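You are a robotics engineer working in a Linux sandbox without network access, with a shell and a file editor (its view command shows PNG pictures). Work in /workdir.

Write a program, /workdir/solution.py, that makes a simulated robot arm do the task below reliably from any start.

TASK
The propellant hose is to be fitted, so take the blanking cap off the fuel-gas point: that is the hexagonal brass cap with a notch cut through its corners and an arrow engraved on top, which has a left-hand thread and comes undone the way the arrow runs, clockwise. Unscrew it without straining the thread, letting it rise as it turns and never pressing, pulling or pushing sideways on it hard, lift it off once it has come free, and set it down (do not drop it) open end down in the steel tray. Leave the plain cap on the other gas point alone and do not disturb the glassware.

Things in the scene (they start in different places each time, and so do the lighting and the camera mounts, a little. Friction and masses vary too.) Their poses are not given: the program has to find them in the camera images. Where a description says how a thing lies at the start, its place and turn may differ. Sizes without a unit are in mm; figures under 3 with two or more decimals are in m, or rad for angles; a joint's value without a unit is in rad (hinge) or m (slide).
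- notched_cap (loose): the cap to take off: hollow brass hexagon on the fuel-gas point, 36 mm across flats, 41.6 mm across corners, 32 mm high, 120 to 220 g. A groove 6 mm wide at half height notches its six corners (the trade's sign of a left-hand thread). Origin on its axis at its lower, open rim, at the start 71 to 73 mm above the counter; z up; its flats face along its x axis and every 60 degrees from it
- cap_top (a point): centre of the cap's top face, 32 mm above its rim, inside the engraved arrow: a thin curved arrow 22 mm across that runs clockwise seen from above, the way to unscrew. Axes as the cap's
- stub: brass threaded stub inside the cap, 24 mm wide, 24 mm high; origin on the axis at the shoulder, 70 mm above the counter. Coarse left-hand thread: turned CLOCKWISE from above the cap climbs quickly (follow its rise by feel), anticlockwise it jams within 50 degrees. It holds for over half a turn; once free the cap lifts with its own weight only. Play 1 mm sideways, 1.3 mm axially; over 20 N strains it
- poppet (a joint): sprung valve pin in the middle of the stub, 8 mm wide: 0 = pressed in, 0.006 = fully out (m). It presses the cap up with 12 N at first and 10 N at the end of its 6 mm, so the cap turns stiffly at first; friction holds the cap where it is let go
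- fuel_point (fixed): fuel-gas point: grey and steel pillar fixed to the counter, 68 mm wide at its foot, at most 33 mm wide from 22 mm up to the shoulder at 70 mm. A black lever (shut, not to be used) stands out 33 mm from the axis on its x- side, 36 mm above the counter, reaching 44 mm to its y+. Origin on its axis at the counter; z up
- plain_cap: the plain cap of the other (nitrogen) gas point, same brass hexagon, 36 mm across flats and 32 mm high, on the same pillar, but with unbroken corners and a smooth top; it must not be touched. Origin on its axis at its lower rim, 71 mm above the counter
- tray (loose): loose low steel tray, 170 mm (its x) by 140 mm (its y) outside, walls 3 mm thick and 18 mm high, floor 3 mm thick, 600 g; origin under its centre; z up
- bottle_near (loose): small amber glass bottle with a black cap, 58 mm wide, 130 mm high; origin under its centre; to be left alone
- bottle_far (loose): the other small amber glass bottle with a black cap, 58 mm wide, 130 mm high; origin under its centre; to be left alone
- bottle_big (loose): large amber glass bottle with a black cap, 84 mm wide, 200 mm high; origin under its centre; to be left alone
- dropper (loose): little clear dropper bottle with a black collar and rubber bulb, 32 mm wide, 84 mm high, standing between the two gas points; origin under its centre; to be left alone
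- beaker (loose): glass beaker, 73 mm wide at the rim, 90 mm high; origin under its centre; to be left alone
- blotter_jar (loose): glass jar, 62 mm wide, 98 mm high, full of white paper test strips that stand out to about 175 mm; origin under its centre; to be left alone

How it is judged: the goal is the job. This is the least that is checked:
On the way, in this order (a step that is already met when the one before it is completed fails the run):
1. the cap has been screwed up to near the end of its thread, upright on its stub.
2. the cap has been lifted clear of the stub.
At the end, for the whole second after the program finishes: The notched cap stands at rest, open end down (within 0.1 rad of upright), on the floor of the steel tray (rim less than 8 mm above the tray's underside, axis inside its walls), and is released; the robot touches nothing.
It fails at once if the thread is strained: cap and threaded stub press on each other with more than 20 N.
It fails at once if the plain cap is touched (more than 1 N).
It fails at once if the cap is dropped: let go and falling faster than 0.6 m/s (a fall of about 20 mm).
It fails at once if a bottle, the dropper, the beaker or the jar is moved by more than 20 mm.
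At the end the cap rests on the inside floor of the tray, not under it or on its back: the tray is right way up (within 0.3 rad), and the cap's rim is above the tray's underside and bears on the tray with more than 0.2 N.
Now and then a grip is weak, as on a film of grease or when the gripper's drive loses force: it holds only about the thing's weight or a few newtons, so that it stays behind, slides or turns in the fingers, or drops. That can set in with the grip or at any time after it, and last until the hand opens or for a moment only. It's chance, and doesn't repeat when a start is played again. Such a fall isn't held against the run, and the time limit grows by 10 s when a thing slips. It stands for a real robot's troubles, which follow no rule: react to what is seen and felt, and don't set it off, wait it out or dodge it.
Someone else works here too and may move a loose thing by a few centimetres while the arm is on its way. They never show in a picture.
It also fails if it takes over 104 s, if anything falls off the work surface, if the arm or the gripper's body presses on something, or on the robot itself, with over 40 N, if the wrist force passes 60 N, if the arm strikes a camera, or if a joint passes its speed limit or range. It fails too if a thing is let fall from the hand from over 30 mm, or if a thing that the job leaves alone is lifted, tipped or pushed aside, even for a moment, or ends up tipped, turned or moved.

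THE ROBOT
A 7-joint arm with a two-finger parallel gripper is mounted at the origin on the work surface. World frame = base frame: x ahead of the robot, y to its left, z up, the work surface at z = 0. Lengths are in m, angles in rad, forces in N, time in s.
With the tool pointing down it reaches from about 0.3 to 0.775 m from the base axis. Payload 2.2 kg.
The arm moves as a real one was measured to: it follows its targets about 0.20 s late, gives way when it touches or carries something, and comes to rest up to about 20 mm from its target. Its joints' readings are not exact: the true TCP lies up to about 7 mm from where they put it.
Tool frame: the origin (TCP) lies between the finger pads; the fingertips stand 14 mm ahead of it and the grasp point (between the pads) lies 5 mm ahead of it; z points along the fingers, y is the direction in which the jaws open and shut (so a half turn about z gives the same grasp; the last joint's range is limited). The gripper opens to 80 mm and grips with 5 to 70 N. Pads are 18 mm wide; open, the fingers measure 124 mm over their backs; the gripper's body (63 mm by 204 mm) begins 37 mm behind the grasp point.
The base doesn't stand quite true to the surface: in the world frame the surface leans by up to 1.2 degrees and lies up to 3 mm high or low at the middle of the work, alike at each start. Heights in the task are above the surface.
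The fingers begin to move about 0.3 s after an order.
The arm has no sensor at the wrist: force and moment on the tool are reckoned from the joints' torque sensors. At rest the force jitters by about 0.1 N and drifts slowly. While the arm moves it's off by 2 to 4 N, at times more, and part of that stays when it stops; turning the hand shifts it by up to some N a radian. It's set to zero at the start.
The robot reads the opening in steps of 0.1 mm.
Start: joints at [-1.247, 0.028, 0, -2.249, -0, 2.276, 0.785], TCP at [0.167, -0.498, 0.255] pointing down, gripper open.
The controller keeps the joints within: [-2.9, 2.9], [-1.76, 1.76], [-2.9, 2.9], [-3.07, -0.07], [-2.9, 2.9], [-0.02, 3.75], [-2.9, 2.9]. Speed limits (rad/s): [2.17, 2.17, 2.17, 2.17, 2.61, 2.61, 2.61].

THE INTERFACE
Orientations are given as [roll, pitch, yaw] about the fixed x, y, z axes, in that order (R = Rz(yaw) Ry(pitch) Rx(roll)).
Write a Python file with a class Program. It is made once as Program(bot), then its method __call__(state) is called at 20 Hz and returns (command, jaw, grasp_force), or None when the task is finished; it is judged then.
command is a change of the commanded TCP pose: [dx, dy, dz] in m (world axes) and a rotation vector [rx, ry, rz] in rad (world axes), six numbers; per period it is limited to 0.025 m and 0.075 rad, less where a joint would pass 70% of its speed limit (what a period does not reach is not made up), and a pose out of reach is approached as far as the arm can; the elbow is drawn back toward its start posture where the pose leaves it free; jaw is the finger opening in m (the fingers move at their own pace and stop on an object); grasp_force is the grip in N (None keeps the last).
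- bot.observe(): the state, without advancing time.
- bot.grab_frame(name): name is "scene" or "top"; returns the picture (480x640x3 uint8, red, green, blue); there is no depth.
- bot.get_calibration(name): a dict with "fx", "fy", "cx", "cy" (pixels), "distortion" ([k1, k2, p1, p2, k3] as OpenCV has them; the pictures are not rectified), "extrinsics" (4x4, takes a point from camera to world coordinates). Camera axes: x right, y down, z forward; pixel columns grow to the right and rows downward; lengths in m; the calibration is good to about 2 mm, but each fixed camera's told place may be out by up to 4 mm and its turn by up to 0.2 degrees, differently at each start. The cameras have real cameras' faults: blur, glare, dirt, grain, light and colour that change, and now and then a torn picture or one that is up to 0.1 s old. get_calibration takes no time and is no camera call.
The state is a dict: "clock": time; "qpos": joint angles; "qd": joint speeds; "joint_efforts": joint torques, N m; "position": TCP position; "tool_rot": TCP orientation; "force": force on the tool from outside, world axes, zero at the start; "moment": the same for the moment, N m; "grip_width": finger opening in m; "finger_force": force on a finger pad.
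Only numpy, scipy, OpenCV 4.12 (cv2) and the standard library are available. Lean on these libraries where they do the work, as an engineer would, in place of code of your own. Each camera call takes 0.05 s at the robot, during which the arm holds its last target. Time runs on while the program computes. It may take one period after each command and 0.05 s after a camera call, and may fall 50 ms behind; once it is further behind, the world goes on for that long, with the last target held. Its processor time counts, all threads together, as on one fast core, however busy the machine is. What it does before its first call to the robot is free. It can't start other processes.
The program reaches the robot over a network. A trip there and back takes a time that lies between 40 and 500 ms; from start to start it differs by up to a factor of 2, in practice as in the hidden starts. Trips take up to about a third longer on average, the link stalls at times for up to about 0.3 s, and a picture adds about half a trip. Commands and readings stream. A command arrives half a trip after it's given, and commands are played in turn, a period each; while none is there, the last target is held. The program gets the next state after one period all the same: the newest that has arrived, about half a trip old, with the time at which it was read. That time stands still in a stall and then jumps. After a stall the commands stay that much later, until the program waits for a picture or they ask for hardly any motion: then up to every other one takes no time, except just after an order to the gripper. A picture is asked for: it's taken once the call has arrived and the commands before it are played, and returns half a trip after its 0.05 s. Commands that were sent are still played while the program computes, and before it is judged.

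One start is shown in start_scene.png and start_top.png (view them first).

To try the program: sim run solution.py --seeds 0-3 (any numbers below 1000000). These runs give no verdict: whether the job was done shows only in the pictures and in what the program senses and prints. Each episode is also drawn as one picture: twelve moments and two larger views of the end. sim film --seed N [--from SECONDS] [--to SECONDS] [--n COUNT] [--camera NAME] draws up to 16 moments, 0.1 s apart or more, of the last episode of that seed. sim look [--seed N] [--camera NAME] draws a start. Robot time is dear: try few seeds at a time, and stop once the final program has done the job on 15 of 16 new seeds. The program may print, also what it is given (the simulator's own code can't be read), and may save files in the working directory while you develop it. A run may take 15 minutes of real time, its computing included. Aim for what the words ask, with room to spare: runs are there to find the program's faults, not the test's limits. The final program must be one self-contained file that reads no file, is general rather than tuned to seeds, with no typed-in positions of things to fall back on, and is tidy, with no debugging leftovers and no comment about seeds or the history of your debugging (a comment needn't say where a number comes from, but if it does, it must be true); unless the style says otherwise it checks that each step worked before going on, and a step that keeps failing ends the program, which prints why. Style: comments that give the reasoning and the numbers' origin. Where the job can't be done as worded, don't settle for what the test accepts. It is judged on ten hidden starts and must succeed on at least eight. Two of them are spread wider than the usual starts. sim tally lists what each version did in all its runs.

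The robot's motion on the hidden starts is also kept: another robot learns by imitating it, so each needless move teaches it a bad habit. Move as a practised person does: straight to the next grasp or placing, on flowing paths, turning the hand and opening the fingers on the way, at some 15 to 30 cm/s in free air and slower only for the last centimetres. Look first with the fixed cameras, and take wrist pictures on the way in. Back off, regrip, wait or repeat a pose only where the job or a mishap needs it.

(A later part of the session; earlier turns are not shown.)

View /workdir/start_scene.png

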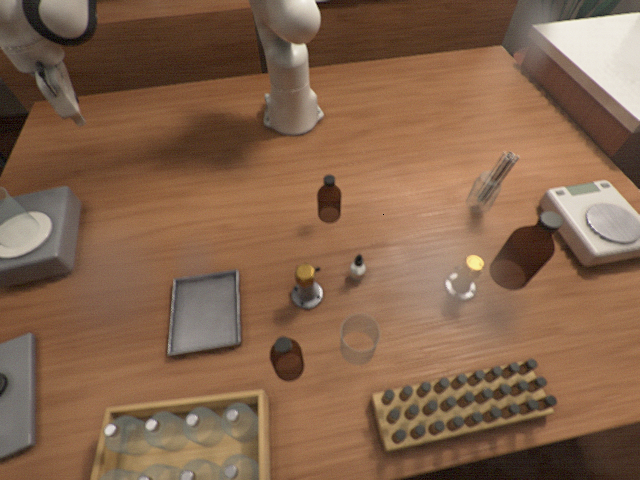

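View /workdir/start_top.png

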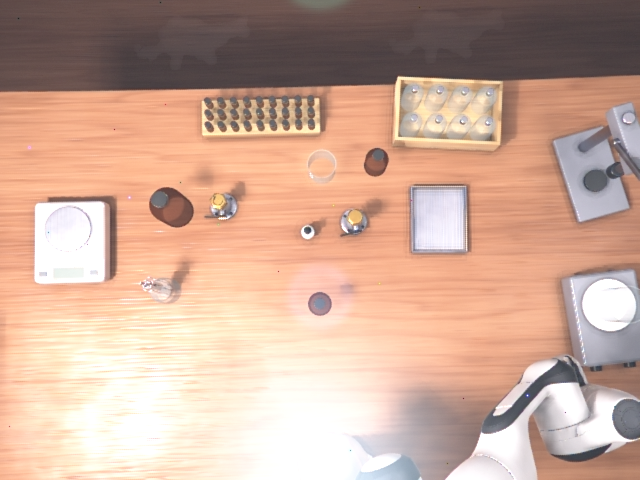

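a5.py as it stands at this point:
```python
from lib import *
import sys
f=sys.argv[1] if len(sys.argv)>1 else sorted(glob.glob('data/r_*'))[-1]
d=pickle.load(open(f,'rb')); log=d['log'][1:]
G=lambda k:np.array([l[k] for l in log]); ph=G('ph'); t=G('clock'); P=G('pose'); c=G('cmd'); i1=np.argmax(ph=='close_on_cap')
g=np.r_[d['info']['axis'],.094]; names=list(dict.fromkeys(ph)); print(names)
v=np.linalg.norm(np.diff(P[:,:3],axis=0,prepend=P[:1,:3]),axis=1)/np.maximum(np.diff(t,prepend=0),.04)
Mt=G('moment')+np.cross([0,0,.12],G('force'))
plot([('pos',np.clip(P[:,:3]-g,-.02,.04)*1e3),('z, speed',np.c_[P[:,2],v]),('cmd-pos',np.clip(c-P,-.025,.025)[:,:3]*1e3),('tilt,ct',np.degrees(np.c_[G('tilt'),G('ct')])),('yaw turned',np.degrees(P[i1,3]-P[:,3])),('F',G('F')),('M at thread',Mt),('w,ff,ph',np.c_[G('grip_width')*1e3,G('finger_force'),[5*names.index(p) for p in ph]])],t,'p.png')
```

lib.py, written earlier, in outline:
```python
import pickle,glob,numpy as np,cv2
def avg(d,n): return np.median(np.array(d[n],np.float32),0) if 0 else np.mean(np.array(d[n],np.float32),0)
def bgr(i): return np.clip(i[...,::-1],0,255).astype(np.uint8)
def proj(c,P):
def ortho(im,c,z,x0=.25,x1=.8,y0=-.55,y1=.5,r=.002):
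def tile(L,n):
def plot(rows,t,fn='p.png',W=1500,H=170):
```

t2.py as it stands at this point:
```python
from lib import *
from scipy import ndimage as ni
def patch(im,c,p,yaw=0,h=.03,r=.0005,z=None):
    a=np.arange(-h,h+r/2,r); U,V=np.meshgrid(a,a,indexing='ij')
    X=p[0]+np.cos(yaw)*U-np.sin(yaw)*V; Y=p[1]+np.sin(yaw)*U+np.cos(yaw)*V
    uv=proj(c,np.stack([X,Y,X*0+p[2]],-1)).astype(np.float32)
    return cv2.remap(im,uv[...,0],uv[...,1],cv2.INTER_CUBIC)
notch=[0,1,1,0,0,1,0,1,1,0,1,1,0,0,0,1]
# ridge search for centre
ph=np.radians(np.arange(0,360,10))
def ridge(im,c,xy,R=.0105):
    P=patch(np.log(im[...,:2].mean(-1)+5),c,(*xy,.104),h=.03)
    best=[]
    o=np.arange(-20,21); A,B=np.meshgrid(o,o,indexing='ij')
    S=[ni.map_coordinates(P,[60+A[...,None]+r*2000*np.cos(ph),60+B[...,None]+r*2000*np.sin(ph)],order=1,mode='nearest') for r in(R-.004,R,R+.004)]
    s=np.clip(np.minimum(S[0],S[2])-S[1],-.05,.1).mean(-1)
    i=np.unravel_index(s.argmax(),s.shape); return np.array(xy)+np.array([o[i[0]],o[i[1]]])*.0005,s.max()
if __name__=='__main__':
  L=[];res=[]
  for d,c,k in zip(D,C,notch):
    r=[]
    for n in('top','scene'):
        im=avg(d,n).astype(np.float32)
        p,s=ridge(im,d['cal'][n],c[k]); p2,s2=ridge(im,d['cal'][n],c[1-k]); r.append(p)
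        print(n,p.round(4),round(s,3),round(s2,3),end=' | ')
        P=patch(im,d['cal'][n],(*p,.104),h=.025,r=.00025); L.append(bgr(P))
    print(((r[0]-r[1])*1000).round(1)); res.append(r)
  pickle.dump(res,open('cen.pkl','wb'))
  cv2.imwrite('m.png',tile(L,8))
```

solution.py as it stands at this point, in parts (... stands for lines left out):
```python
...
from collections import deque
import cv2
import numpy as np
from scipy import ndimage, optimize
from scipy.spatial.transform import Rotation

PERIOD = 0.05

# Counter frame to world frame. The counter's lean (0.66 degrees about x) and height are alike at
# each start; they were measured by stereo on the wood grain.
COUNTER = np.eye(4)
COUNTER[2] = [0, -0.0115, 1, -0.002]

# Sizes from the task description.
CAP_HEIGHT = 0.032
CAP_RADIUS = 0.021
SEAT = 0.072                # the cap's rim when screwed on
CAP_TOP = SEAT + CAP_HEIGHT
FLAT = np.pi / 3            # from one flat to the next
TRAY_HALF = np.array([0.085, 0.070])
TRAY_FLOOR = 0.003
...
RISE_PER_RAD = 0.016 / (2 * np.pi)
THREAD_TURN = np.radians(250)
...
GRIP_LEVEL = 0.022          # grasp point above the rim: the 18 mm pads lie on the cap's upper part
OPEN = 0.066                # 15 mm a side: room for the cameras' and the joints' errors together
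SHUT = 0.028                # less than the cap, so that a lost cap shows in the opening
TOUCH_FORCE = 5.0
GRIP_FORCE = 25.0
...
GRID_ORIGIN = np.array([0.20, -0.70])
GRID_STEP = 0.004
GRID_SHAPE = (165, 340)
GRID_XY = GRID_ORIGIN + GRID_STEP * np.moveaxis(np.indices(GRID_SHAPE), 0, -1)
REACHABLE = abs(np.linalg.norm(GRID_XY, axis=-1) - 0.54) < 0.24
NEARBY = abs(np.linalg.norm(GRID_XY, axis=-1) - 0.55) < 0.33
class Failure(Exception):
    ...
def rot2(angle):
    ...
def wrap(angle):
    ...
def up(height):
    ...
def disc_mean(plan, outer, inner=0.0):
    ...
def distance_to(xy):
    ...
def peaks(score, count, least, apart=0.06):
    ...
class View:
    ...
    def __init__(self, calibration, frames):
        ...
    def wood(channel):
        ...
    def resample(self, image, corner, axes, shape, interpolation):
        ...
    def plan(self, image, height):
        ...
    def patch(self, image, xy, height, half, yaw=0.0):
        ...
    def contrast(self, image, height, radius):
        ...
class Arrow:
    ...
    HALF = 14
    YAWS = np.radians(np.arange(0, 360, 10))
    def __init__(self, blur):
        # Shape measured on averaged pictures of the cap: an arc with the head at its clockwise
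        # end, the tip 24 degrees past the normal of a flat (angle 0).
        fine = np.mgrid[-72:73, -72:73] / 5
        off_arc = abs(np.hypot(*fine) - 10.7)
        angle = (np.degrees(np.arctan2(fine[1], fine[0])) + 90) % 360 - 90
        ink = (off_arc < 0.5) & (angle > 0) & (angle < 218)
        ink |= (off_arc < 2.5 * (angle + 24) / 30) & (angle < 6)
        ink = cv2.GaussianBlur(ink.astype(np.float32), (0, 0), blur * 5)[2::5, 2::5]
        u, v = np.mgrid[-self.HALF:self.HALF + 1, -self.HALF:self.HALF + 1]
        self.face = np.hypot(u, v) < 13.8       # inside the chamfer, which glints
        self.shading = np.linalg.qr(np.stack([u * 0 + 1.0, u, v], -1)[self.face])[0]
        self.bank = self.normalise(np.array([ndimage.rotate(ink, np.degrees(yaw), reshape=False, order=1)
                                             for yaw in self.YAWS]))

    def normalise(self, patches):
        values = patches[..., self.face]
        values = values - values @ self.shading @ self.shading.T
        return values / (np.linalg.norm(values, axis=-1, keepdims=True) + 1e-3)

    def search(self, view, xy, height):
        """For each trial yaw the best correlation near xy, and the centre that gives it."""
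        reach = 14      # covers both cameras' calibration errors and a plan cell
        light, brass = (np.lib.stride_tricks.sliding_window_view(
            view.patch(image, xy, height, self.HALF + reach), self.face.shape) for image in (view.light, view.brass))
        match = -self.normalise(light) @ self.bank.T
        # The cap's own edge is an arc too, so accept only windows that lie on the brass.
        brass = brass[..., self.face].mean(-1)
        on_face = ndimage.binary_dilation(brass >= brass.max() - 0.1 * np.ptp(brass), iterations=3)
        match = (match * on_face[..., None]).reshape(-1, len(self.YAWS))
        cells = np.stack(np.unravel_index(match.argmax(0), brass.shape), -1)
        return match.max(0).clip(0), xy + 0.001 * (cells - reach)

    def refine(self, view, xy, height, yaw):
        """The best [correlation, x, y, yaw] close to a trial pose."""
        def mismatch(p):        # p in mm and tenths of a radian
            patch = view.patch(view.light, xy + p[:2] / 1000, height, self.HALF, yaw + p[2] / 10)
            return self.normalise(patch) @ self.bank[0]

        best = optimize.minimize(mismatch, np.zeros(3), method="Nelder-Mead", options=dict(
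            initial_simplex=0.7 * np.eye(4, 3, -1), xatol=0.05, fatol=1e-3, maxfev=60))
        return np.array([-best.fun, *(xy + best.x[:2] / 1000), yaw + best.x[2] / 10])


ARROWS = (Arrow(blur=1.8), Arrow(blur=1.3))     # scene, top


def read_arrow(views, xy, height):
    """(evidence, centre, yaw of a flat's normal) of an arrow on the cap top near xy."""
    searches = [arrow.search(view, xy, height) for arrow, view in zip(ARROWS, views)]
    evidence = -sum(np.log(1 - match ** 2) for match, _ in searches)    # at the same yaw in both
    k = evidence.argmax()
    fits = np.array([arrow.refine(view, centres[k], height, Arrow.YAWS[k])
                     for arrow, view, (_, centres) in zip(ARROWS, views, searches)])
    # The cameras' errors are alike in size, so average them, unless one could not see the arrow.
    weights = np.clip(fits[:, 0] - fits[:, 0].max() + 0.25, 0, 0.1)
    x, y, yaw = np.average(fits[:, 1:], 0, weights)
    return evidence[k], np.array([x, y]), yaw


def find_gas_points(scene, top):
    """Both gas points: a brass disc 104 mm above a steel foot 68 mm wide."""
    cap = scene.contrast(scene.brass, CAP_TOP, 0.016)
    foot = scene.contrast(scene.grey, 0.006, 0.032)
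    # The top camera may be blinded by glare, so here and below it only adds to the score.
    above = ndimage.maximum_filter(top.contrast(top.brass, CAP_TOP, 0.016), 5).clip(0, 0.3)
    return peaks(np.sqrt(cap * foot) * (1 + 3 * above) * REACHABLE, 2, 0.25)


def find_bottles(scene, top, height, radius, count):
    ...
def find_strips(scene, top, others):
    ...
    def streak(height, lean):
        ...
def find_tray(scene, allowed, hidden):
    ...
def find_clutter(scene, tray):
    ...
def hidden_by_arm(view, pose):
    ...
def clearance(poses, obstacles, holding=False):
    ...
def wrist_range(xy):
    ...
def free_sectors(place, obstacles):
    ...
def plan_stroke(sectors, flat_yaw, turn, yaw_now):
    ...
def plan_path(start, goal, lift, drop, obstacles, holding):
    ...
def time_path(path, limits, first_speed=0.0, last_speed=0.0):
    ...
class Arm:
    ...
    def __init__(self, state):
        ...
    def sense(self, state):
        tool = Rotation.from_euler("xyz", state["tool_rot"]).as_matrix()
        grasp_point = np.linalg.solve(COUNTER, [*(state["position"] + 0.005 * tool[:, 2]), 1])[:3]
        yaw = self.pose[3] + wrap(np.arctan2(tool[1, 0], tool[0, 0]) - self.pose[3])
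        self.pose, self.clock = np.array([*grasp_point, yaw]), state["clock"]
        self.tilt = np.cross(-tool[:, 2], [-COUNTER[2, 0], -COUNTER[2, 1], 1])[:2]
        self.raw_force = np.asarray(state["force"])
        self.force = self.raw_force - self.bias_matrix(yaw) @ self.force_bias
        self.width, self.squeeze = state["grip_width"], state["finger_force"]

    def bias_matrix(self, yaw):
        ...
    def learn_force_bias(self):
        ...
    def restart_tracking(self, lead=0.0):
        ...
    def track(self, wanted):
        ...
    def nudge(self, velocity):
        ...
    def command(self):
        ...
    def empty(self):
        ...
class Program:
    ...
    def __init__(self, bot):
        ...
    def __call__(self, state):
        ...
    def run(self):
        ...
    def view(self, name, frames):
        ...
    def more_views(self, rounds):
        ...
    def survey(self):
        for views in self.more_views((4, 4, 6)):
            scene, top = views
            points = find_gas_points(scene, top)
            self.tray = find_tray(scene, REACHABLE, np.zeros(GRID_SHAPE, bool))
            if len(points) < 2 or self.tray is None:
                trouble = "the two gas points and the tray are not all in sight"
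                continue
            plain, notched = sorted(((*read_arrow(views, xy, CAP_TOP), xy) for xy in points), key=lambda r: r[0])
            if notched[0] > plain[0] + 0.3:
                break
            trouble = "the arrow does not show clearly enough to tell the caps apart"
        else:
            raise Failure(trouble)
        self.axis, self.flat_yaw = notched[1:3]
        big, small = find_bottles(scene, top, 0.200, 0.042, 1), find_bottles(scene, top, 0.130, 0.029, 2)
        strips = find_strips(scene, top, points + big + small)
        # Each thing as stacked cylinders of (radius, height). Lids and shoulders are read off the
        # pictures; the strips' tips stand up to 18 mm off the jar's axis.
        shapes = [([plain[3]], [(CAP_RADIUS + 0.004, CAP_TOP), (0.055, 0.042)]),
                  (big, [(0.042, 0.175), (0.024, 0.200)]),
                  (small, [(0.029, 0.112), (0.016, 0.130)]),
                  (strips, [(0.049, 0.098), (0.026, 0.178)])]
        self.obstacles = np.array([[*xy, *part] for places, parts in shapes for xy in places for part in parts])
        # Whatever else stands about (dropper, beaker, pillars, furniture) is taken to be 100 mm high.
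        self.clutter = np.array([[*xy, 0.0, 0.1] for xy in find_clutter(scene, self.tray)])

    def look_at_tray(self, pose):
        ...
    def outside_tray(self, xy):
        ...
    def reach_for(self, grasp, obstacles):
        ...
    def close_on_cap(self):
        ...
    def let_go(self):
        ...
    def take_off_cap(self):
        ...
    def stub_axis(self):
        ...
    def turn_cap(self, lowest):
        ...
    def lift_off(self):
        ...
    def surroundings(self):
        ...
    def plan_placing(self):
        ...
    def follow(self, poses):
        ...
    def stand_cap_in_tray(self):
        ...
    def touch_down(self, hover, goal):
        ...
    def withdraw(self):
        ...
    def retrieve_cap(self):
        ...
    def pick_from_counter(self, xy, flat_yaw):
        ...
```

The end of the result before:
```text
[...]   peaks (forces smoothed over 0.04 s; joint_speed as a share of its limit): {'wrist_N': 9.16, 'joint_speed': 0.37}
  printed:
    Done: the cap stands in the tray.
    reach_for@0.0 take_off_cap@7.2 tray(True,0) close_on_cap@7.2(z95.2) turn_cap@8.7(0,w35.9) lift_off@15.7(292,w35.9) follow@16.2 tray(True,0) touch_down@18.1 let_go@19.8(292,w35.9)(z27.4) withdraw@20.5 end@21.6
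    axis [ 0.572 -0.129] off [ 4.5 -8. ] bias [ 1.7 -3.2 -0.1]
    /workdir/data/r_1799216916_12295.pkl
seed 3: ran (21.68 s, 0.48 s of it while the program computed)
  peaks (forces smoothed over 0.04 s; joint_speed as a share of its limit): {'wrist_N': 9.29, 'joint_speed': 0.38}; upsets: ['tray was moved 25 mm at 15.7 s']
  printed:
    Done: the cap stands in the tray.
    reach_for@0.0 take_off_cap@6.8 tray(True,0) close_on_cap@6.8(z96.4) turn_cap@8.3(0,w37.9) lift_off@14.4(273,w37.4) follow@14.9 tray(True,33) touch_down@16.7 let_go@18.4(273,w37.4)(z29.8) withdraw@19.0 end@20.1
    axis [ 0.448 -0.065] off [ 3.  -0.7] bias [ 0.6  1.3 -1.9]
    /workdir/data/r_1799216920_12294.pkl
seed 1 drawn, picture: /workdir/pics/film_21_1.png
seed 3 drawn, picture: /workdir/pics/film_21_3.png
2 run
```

```bash
cd /workdir; python3 a5.py data/r_1799216916_12295.pkl; cp p.png p0.png; python3 a5.py data/r_1799216920_12294.pkl
```

View /workdir/p0.png

View /workdir/p.png

```text
[np.str_('reach_for'), np.str_('take_off_cap'), np.str_('close_on_cap'), np.str_('turn_cap'), np.str_('lift_off'), np.str_('follow'), np.str_('touch_down'), np.str_('let_go'), np.str_('withdraw'), np.str_('end')]
[np.str_('reach_for'), np.str_('take_off_cap'), np.str_('close_on_cap'), np.str_('turn_cap'), np.str_('lift_off'), np.str_('follow'), np.str_('touch_down'), np.str_('let_go'), np.str_('withdraw'), np.str_('end')]
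```

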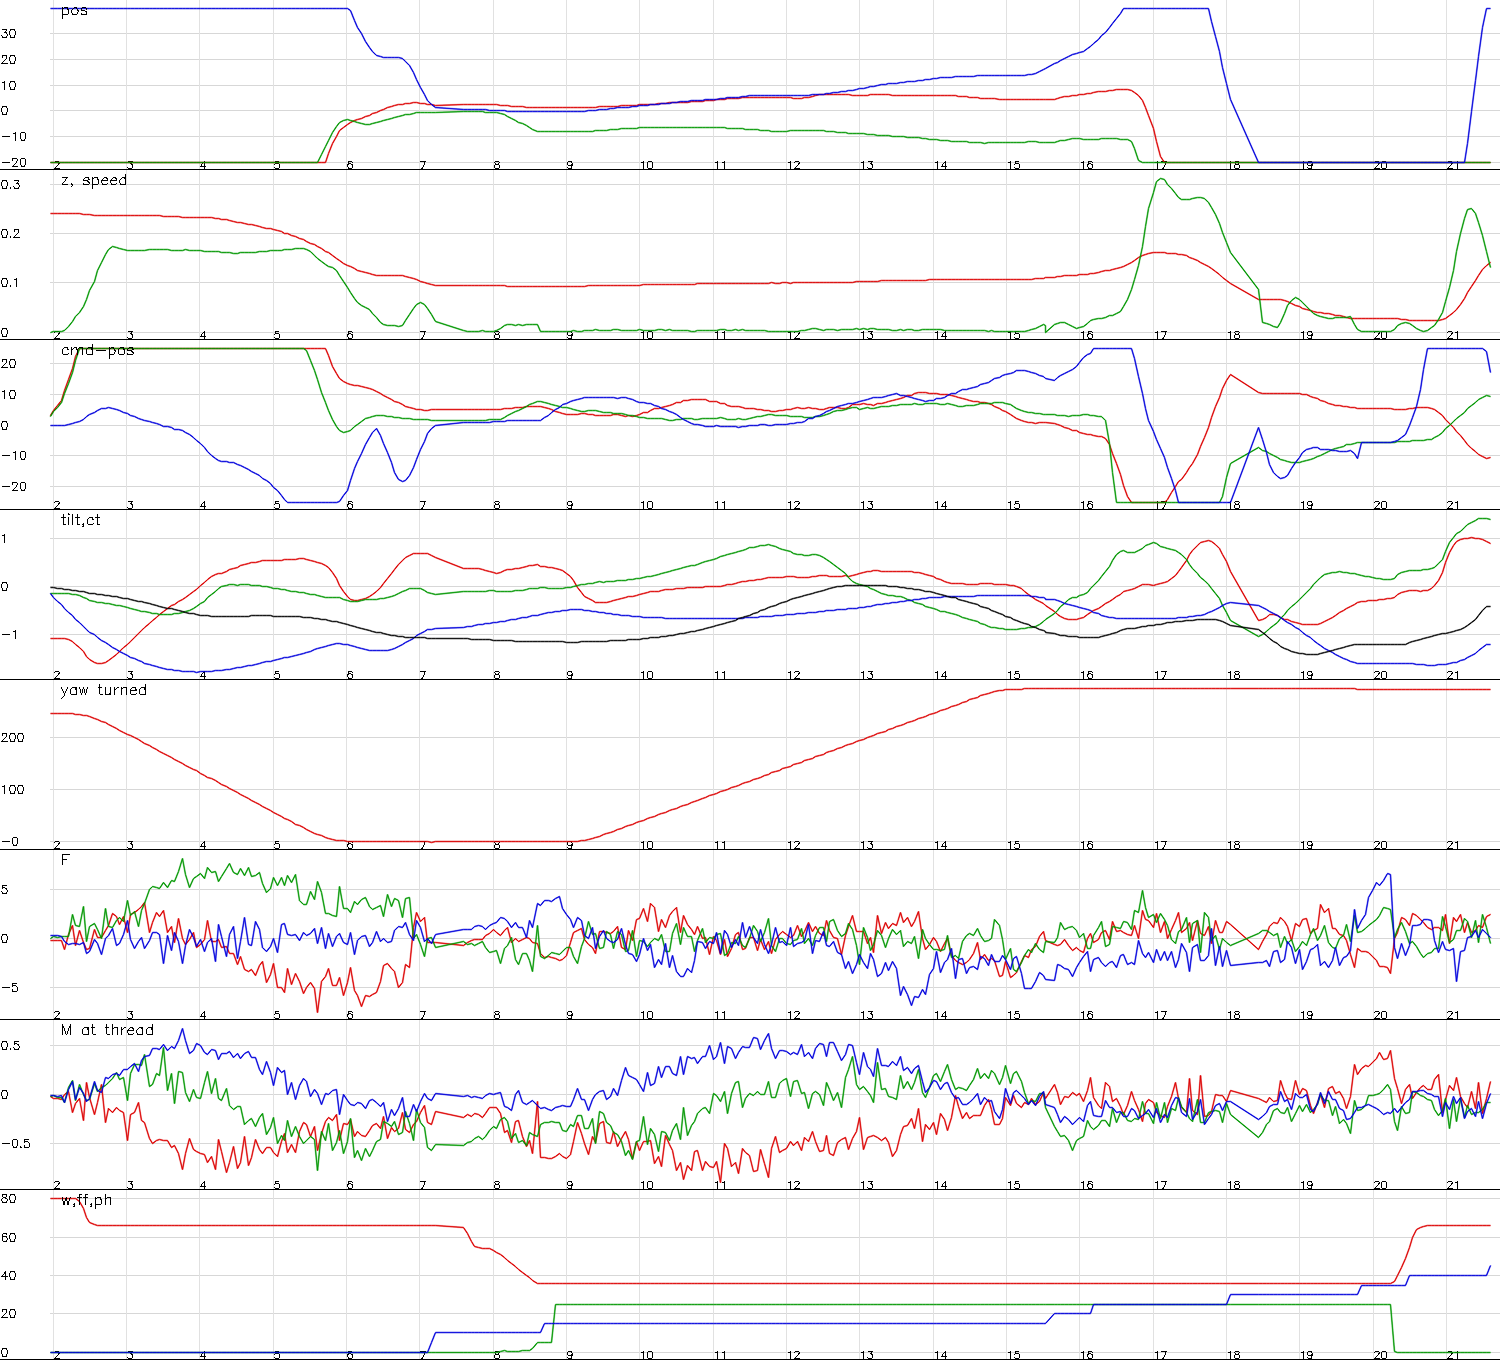

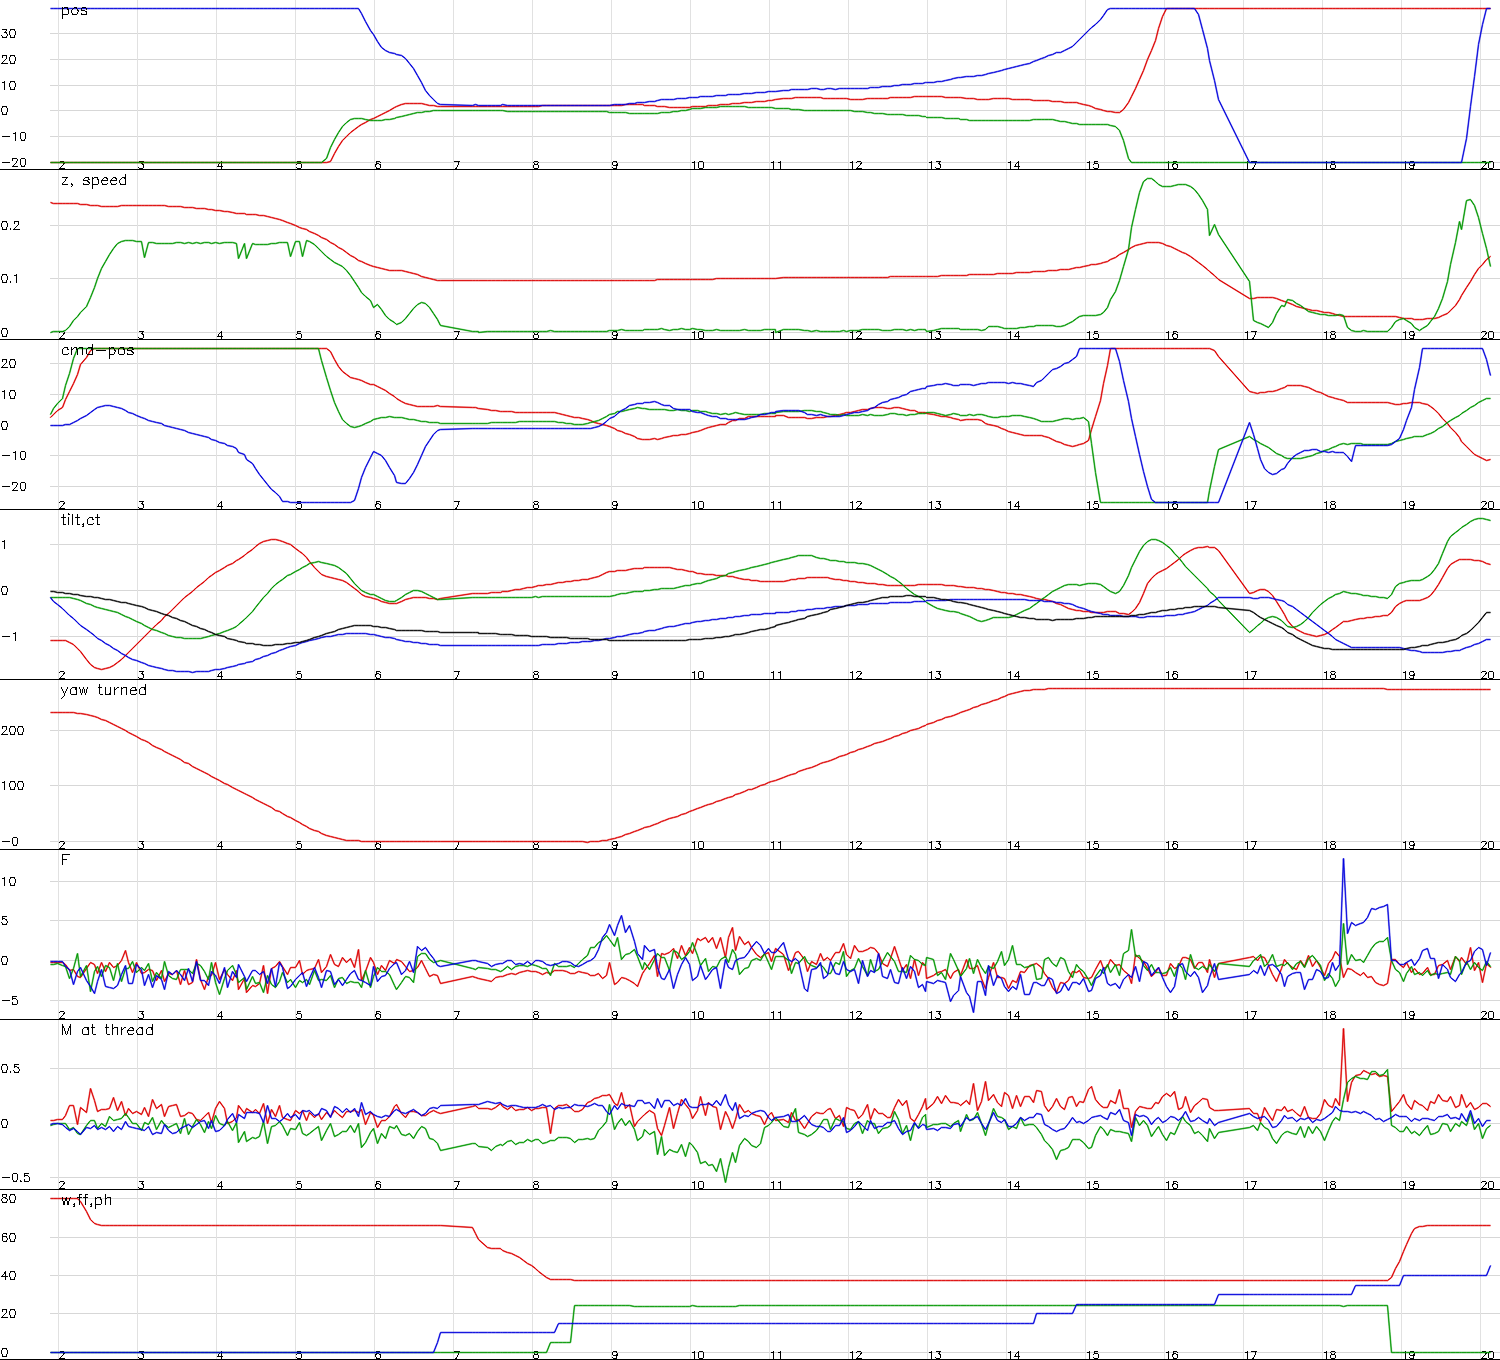

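```bash
cd /workdir; cat > t11.py <<'E'
from lib import *
import solution as S
from scipy import ndimage
from t2 import notch
W=[]
for i,d in enumerate(D):
    V=[S.View(d['cal'][n],d[n][:4]) for n in('scene','top')]
    pts=S.find_gas_points(*V); pts.sort(key=lambda p:np.linalg.norm(p-C[i][notch[i]]))
    W.append([[[np.lib.stride_tricks.sliding_window_view(v.patch(im,p,.104,28),(29,29)) for im in(v.light,v.brass)] for v in V] for p in pts])
u,v=np.mgrid[-14:15,-14:15]; r=np.hypot(u,v); face=r<13.8
def ink(blur):
    fine=np.mgrid[-72:73,-72:73]/5; off=abs(np.hypot(*fine)-10.7); a=(np.degrees(np.arctan2(fine[1],fine[0]))+90)%360-90
    k=(off<.5)&(a>0)&(a<218); k|=(off<2.5*(a+24)/30)&(a<6)
    k=cv2.GaussianBlur(k.astype(np.float32),(0,0),blur*5)[2::5,2::5]
    return np.array([ndimage.rotate(k,y,reshape=False,order=1) for y in range(0,360,10)])[:,face]
INK=[ink(1.8),ink(1.3)]
def Q(n,m=None):
    B=np.stack([u*0+1.,u,v,u*u,u*v,v*v][:n],-1)[face]
    if m is not None: B=B*m[:,None]
    return np.linalg.qr(B)[0]
def res(x,q): x=x-x@q@q.T; return x/(np.linalg.norm(x,axis=-1,keepdims=True)+1e-3)
def run(n,two,dil,clip=None,nd=None):
    out=[]
    for w in W:
        e=[]
        for cap in w:
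            ms=[]
            for (L,B),I in zip(cap,INK):
                x=L[...,face]
                if clip: x=np.minimum(x,np.percentile(x,clip,axis=-1,keepdims=True))
                x=-res(x,Q(nd or n)); m=x@res(I,Q(n)).T
                if two:
                    mo=(r[face]>two); t=res(I*mo,Q(3,mo)); mo_=x@t.T; k=(res(I,Q(n))*t).sum(-1)
                    m=np.minimum(m,mo_/k*1.3)
                b=B[...,face].mean(-1)
                if dil: m=m*ndimage.binary_dilation(b>=b.max()-.1*np.ptp(b),iterations=dil)[...,None]
                ms.append(m.reshape(-1,36).max(0).clip(0))
            e.append((-sum(np.log(1-m**2) for m in ms)).max())
        out.append(e)
    o=np.array(out); print(n,two,dil,clip,nd,'N',np.sort(o[:,0])[:4].round(2),'p',np.sort(o[:,1])[::-1][:3].round(2),'ratio',np.sort(o[:,0]/o[:,1])[:3].round(2))
for n,nd in((3,None),(6,None),(6,3)):
  for two in(0,9.5,10.5):
    for dil in(3,6):
      run(n,two,dil,None,nd)
run(6,10.5,6,75,3);run(3,10.5,6,75);run(6,0,6,75,3)
E
python3 t11.py
```

```text
3 0 3 None None N [1.11 1.42 1.45 1.5 ] p [1.15 1.08 1.05] ratio [0.97 1.55 1.63]
3 0 6 None None N [1.11 1.58 1.71 2.04] p [1.15 1.15 1.13] ratio [0.97 1.44 1.8 ]
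3 9.5 3 None None N [1.11 1.25 1.45 1.49] p [1.13 0.91 0.9 ] ratio [0.98 1.65 1.76]
3 9.5 6 None None N [1.11 1.3  1.71 2.04] p [1.15 1.13 1.05] ratio [0.98 1.64 2.18]
3 10.5 3 None None N [1.11 1.26 1.45 1.5 ] p [1.14 0.92 0.9 ] ratio [0.98 1.66 1.75]
3 10.5 6 None None N [1.11 1.3  1.71 2.04] p [1.15 1.14 1.11] ratio [0.98 1.31 2.08]
6 0 3 None None N [0.94 1.31 1.32 1.33] p [0.78 0.71 0.71] ratio [1.41 1.88 2.67]
6 0 6 None None N [0.94 1.45 1.64 1.67] p [0.91 0.88 0.87] ratio [1.41 1.96 2.13]
6 9.5 3 None None N [0.94 1.31 1.32 1.33] p [0.78 0.71 0.71] ratio [1.43 1.88 2.67]
6 9.5 6 None None N [0.94 1.45 1.64 1.67] p [0.91 0.88 0.87] ratio [1.43 1.96 2.13]
6 10.5 3 None None N [0.94 1.31 1.32 1.33] p [0.78 0.71 0.71] ratio [1.43 1.88 2.67]
6 10.5 6 None None N [0.94 1.45 1.64 1.67] p [0.91 0.87 0.78] ratio [1.43 2.19 2.21]
6 0 3 None 3 N [0.68 0.85 0.97 0.98] p [0.56 0.44 0.43] ratio [1.53 2.47 2.56]
6 0 6 None 3 N [0.68 1.03 1.1  1.11] p [0.69 0.61 0.6 ] ratio [1.48 1.83 1.9 ]
6 9.5 3 None 3 N [0.68 0.84 0.96 0.98] p [0.56 0.43 0.42] ratio [1.59 2.47 2.56]
6 9.5 6 None 3 N [0.68 1.01 1.1  1.11] p [0.69 0.61 0.57] ratio [1.48 1.83 2.  ]
6 10.5 3 None 3 N [0.68 0.84 0.97 0.98] p [0.56 0.43 0.43] ratio [1.56 2.47 2.56]
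6 10.5 6 None 3 N [0.68 1.02 1.1  1.11] p [0.69 0.61 0.57] ratio [1.48 1.83 2.01]
6 10.5 6 75 3 N [0.55 0.96 1.05 1.06] p [0.68 0.59 0.51] ratio [1.18 1.78 1.98]
3 10.5 6 75 None N [1.18 1.29 1.87 2.02] p [1.25 1.15 1.13] ratio [1.05 1.33 1.86]
6 0 6 75 3 N [0.55 0.97 1.05 1.06] p [0.68 0.59 0.51] ratio [1.18 1.78 1.98]
```

```bash
cd /workdir; cat > t12.py <<'E'
from lib import *
import solution as S
from t2 import notch
fits=pickle.load(open('fits.pkl','rb'))
def foot(v,xy,z=.004):
    r=np.hypot(*np.mgrid[-40:41,-40:41]); a=(r>28)&(r<34); b=(r>34)&(r<40)
    k=np.float32(a/a.sum()-b/b.sum())
    s=cv2.matchTemplate(v.patch(v.grey.clip(0,.8),xy,z,56),k,cv2.TM_CCORR)
    return xy+.001*(np.array(np.unravel_index(s.argmax(),s.shape))-16),s.max()
for i,d in enumerate(D):
    V=[S.View(d['cal'][n],d[n][:4]) for n in('scene','top')]
    pts=S.find_gas_points(*V); pts.sort(key=lambda p:np.linalg.norm(p-C[i][notch[i]]))
    o=''
    for v,A in zip(V,S.ARROWS):
        c,s=foot(v,pts[0]); f=A.refine(v,c,.104,fits[i][1]+.15); o+=' | %.2f ncc %.2f %s'%(s,f[0],((f[1:3]-c)*1e3).round(1))
    print(i,o,[round(float(foot(v,pts[1])[1]),2) for v in V], [((foot(V[0],p)[0]-foot(V[1],p)[0])*1e3).round() for p in pts])
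E
python3 t12.py
```

```text
0  | 0.48 ncc 0.80 [ 0.3 -1. ] | 0.41 ncc 0.91 [-0.  -0.3] [0.38, 0.5] [array([ 6., -8.]), array([ 5., -9.])]
1  | 0.41 ncc 0.74 [0.9 2.1] | 0.36 ncc 0.86 [-0.7  0.7] [0.45, 0.4] [array([-9., -2.]), array([-7., -2.])]
2  | 0.49 ncc 0.79 [-2.7  0.5] | 0.36 ncc 0.85 [-1.4  0. ] [0.45, 0.42] [array([-6.,  0.]), array([-6.,  2.])]
3  | 0.51 ncc 0.86 [-1.5  0.8] | 0.53 ncc 0.86 [-1.8  0.3] [0.45, 0.49] [array([0., 3.]), array([0., 2.])]
4  | 0.48 ncc 0.67 [-1.2  0.3] | 0.37 ncc 0.86 [-0.1  1.2] [0.45, 0.32] [array([ 3., -1.]), array([ 1., -1.])]
5  | 0.37 ncc 0.90 [1.4 3. ] | 0.38 ncc 0.93 [0.  2.4] [0.47, 0.45] [array([0., 3.]), array([-1.,  2.])]
6  | 0.49 ncc 0.87 [-1.   2.1] | 0.52 ncc 0.86 [-1.9  1.6] [0.42, 0.42] [array([-1.,  3.]), array([0., 2.])]
7  | 0.45 ncc 0.78 [2.4 4.4] | 0.38 ncc 0.91 [1.2 3.2] [0.38, 0.4] [array([3., 4.]), array([4., 4.])]
8  | 0.48 ncc 0.85 [-0.   3.2] | 0.51 ncc 0.88 [-0.4  1.4] [0.49, 0.47] [array([ 6., -2.]), array([5., 0.])]
9  | 0.47 ncc 0.76 [ 0.1 -1.5] | 0.39 ncc 0.77 [-1.6 -0.3] [0.34, 0.4] [array([-9.,  1.]), array([-10.,  -1.])]
10  | 0.48 ncc 0.84 [1.3 1.6] | 0.44 ncc 0.81 [-0.5  1.6] [0.48, 0.42] [array([2., 2.]), array([3., 2.])]
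11  | 0.42 ncc 0.90 [1.  2.6] | 0.42 ncc 0.75 [1.1 2. ] [0.44, 0.25] [array([ 5., -2.]), array([ 5., -3.])]
12  | 0.48 ncc 0.88 [-0.9  1.9] | 0.48 ncc 0.90 [-1.1  2.8] [0.4, 0.42] [array([ 2., -2.]), array([ 3., -3.])]
13  | 0.49 ncc 0.77 [-1.   1.8] | 0.37 ncc 0.91 [-0.6  1.6] [0.51, 0.37] [array([-5., -1.]), array([-4., -2.])]
14  | 0.49 ncc 0.84 [-2.   0.9] | 0.43 ncc 0.84 [-1.5  2.2] [0.51, 0.48] [array([2., 0.]), array([ 2., -1.])]
15  | 0.47 ncc 0.88 [-0.3  2.6] | 0.39 ncc 0.93 [-1.1  3. ] [0.41, 0.38] [array([ 3., -4.]), array([ 5., -4.])]
```

```bash
cd /workdir; cat > ed.py <<'E'
s=open('/workdir/solution.py').read()
def rep(a,b):
    global s
    assert s.count(a)==1,(s.count(a),a)
    s=s.replace(a,b)
def between(a,b,new):
    global s
    i=s.index(a); j=s.index(b,i); s=s[:i]+new+s[j:]
def save(): open('/workdir/solution.py','w').write(s)
E
python3 - <<'E'
from ed import *
rep('''COUNTER = np.eye(4)
COUNTER[2] = [0, -0.0115, 1, -0.002]
''','''COUNTER = np.eye(4)
COUNTER[:3, :3] = Rotation.from_euler("x", -0.0115).as_matrix()
COUNTER[2, 3] = -0.002
''')
rep("np.cross(-tool[:, 2], [-COUNTER[2, 0], -COUNTER[2, 1], 1])","np.cross(-tool[:, 2], COUNTER[:3, 2])")
between("    def search(self","    def refine",'''    def search(self, view, xy, height, reach):
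        """For each trial yaw the best correlation within `reach` mm of xy, and where it is."""
        patch = view.patch(view.light, xy, height, self.HALF + reach)
        windows = np.lib.stride_tricks.sliding_window_view(patch, self.face.shape)
        match = (-self.normalise(windows) @ self.bank.T).reshape(-1, len(self.YAWS))
        cells = np.stack(np.unravel_index(match.argmax(0), windows.shape[:2]), -1)
        return match.max(0).clip(0), xy + 0.001 * (cells - reach)

''')
between("def read_arrow","def find_gas_points",'''def read_arrow(views, centres, height, reach):
    """(evidence, yaw of a flat's normal) of an arrow on the cap top that each view has at its centre.

    The search must stay close to the true centre, because the cap's edge looks like an arc too.
    """
    searches = [arrow.search(view, xy, height, reach) for arrow, view, xy in zip(ARROWS, views, centres)]
    evidence = -sum(np.log(1 - match ** 2) for match, _ in searches)    # at the same yaw in both
    k = evidence.argmax()
    matches, yaws = np.transpose([arrow.refine(view, places[k], height, Arrow.YAWS[k])
                                  for arrow, view, (_, places) in zip(ARROWS, views, searches)])
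    # Average the cameras, unless one of them could hardly see the arrow.
    return evidence[k], np.average(yaws, weights=np.clip(matches - matches.max() + 0.25, 0, 0.1))


def disc_centre(view, image, xy, height, radius):
    """The centre, to a millimetre and within 16 of xy, of a disc `radius` mm in size."""
    r = np.hypot(*np.mgrid[-radius - 6:radius + 7, -radius - 6:radius + 7])
    inside, outside = abs(r - radius + 3) < 3, abs(r - radius - 3) < 3
    kernel = np.float32(inside / inside.sum() - outside / outside.sum())
    score = cv2.matchTemplate(view.patch(image, xy, height, radius + 22), kernel, cv2.TM_CCORR)
    return xy + 0.001 * (np.array(np.unravel_index(score.argmax(), score.shape)) - 16)


def inspect_gas_point(views, xy):
    """(evidence of an arrow, axis, yaw of a flat's normal). The steel foot gives the axis."""
    feet = [disc_centre(view, view.grey.clip(0, 0.8), xy, 0.004, 34) for view in views]
    evidence, flat_yaw = read_arrow(views, feet, CAP_TOP, 2)
    # The cameras' errors are alike in size and leave them at most some 15 mm apart. If they differ
    # more, glare has misled the top camera.
    agree = np.linalg.norm(feet[0] - feet[1]) < 0.017
    return evidence, np.mean(feet, 0) if agree else feet[0], flat_yaw


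''')
rep('"""The best [correlation, x, y, yaw] close to a trial pose."""','"""The best (correlation, yaw) close to a trial pose."""')
rep("return np.array([-best.fun, *(xy + best.x[:2] / 1000), yaw + best.x[2] / 10])","return -best.fun, yaw + best.x[2] / 10")
rep("sorted(((*read_arrow(views, xy, CAP_TOP), xy) for xy in points), key=lambda r: r[0])","sorted((inspect_gas_point(views, xy) for xy in points), key=lambda found: found[0])")
rep("notched[1:3]","notched[1:]"); rep("[plain[3]]","[plain[1]]")
save()
E
cat > t10.py <<'E'
from lib import *
import solution as S,time
from t2 import notch
for i,d in enumerate(D):
    t0=time.process_time()
    V=[S.View(d['cal'][n],d[n][:4]) for n in('scene','top')]
    pts=S.find_gas_points(*V); pts.sort(key=lambda p:np.linalg.norm(p-C[i][notch[i]]))
    r=[S.inspect_gas_point(V,p) for p in pts]
    print(i,'%.2f %.2f'%(r[0][0],r[1][0]),r[0][1].round(4),np.degrees(r[0][2]).round(),round(time.process_time()-t0,2))
E
OMP_NUM_THREADS=1 python3 t10.py; cp solution.py /tmp/s.py; sed -i 's/np.stack(\[u \* 0 + 1.0, u, v\], -1)/np.stack([u * 0 + 1.0, u, v, u * u, u * v, v * v], -1)/' solution.py;  OMP_NUM_THREADS=1 python3 t10.py; cp /tmp/s.py solution.py
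```

```text
0 2.48 0.50 [ 0.572  -0.1285] 84.0 0.69
1 1.92 0.10 [0.5625 0.285 ] 38.0 0.55
2 1.88 0.09 [0.491 0.271] 32.0 0.52
3 2.40 0.11 [ 0.45   -0.0655] 69.0 0.46
4 1.96 0.14 [ 0.5505 -0.0945] 40.0 0.5
5 3.16 0.12 [0.646  0.0795] 24.0 0.54
6 2.33 0.19 [0.5045 0.0595] 37.0 0.51
7 2.31 0.11 [0.5865 0.217 ] 36.0 0.53
8 2.64 0.14 [0.498 0.173] 67.0 0.51
9 1.46 0.14 [ 0.5855 -0.0785] 71.0 0.54
10 2.00 0.10 [0.627 0.075] 38.0 0.54
11 2.33 0.30 [0.5925 0.178 ] 24.0 0.49
12 2.87 0.09 [ 0.563 -0.064] 24.0 0.54
13 2.27 0.14 [0.5755 0.0835] 31.0 0.46
14 2.28 0.11 [ 0.594 -0.004] 83.0 0.51
15 3.37 0.11 [0.5385 0.329 ] 29.0 0.52
0 1.93 0.39 [ 0.572  -0.1285] 85.0 0.52
1 1.60 0.46 [0.5625 0.285 ] 40.0 0.52
2 1.76 0.16 [0.491 0.271] 32.0 0.5
3 1.79 0.56 [ 0.45   -0.0655] 69.0 0.52
4 1.86 0.35 [ 0.5505 -0.0945] 41.0 0.53
5 2.88 0.07 [0.646  0.0795] 26.0 0.52
6 2.10 0.48 [0.5045 0.0595] 37.0 0.49
7 2.08 0.12 [0.5865 0.217 ] 38.0 0.54
8 2.22 0.23 [0.498 0.173] 68.0 0.57
9 1.70 0.06 [ 0.5855 -0.0785] 73.0 0.53
10 1.67 0.41 [0.627 0.075] 38.0 0.54
11 2.09 0.28 [0.5925 0.178 ] 24.0 0.53
12 2.34 0.21 [ 0.563 -0.064] 24.0 0.5
13 2.02 0.36 [0.5755 0.0835] 31.0 0.37
14 1.78 0.44 [ 0.594 -0.004] 82.0 0.36
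15 2.83 0.40 [0.5385 0.329 ] 29.0 0.36
```

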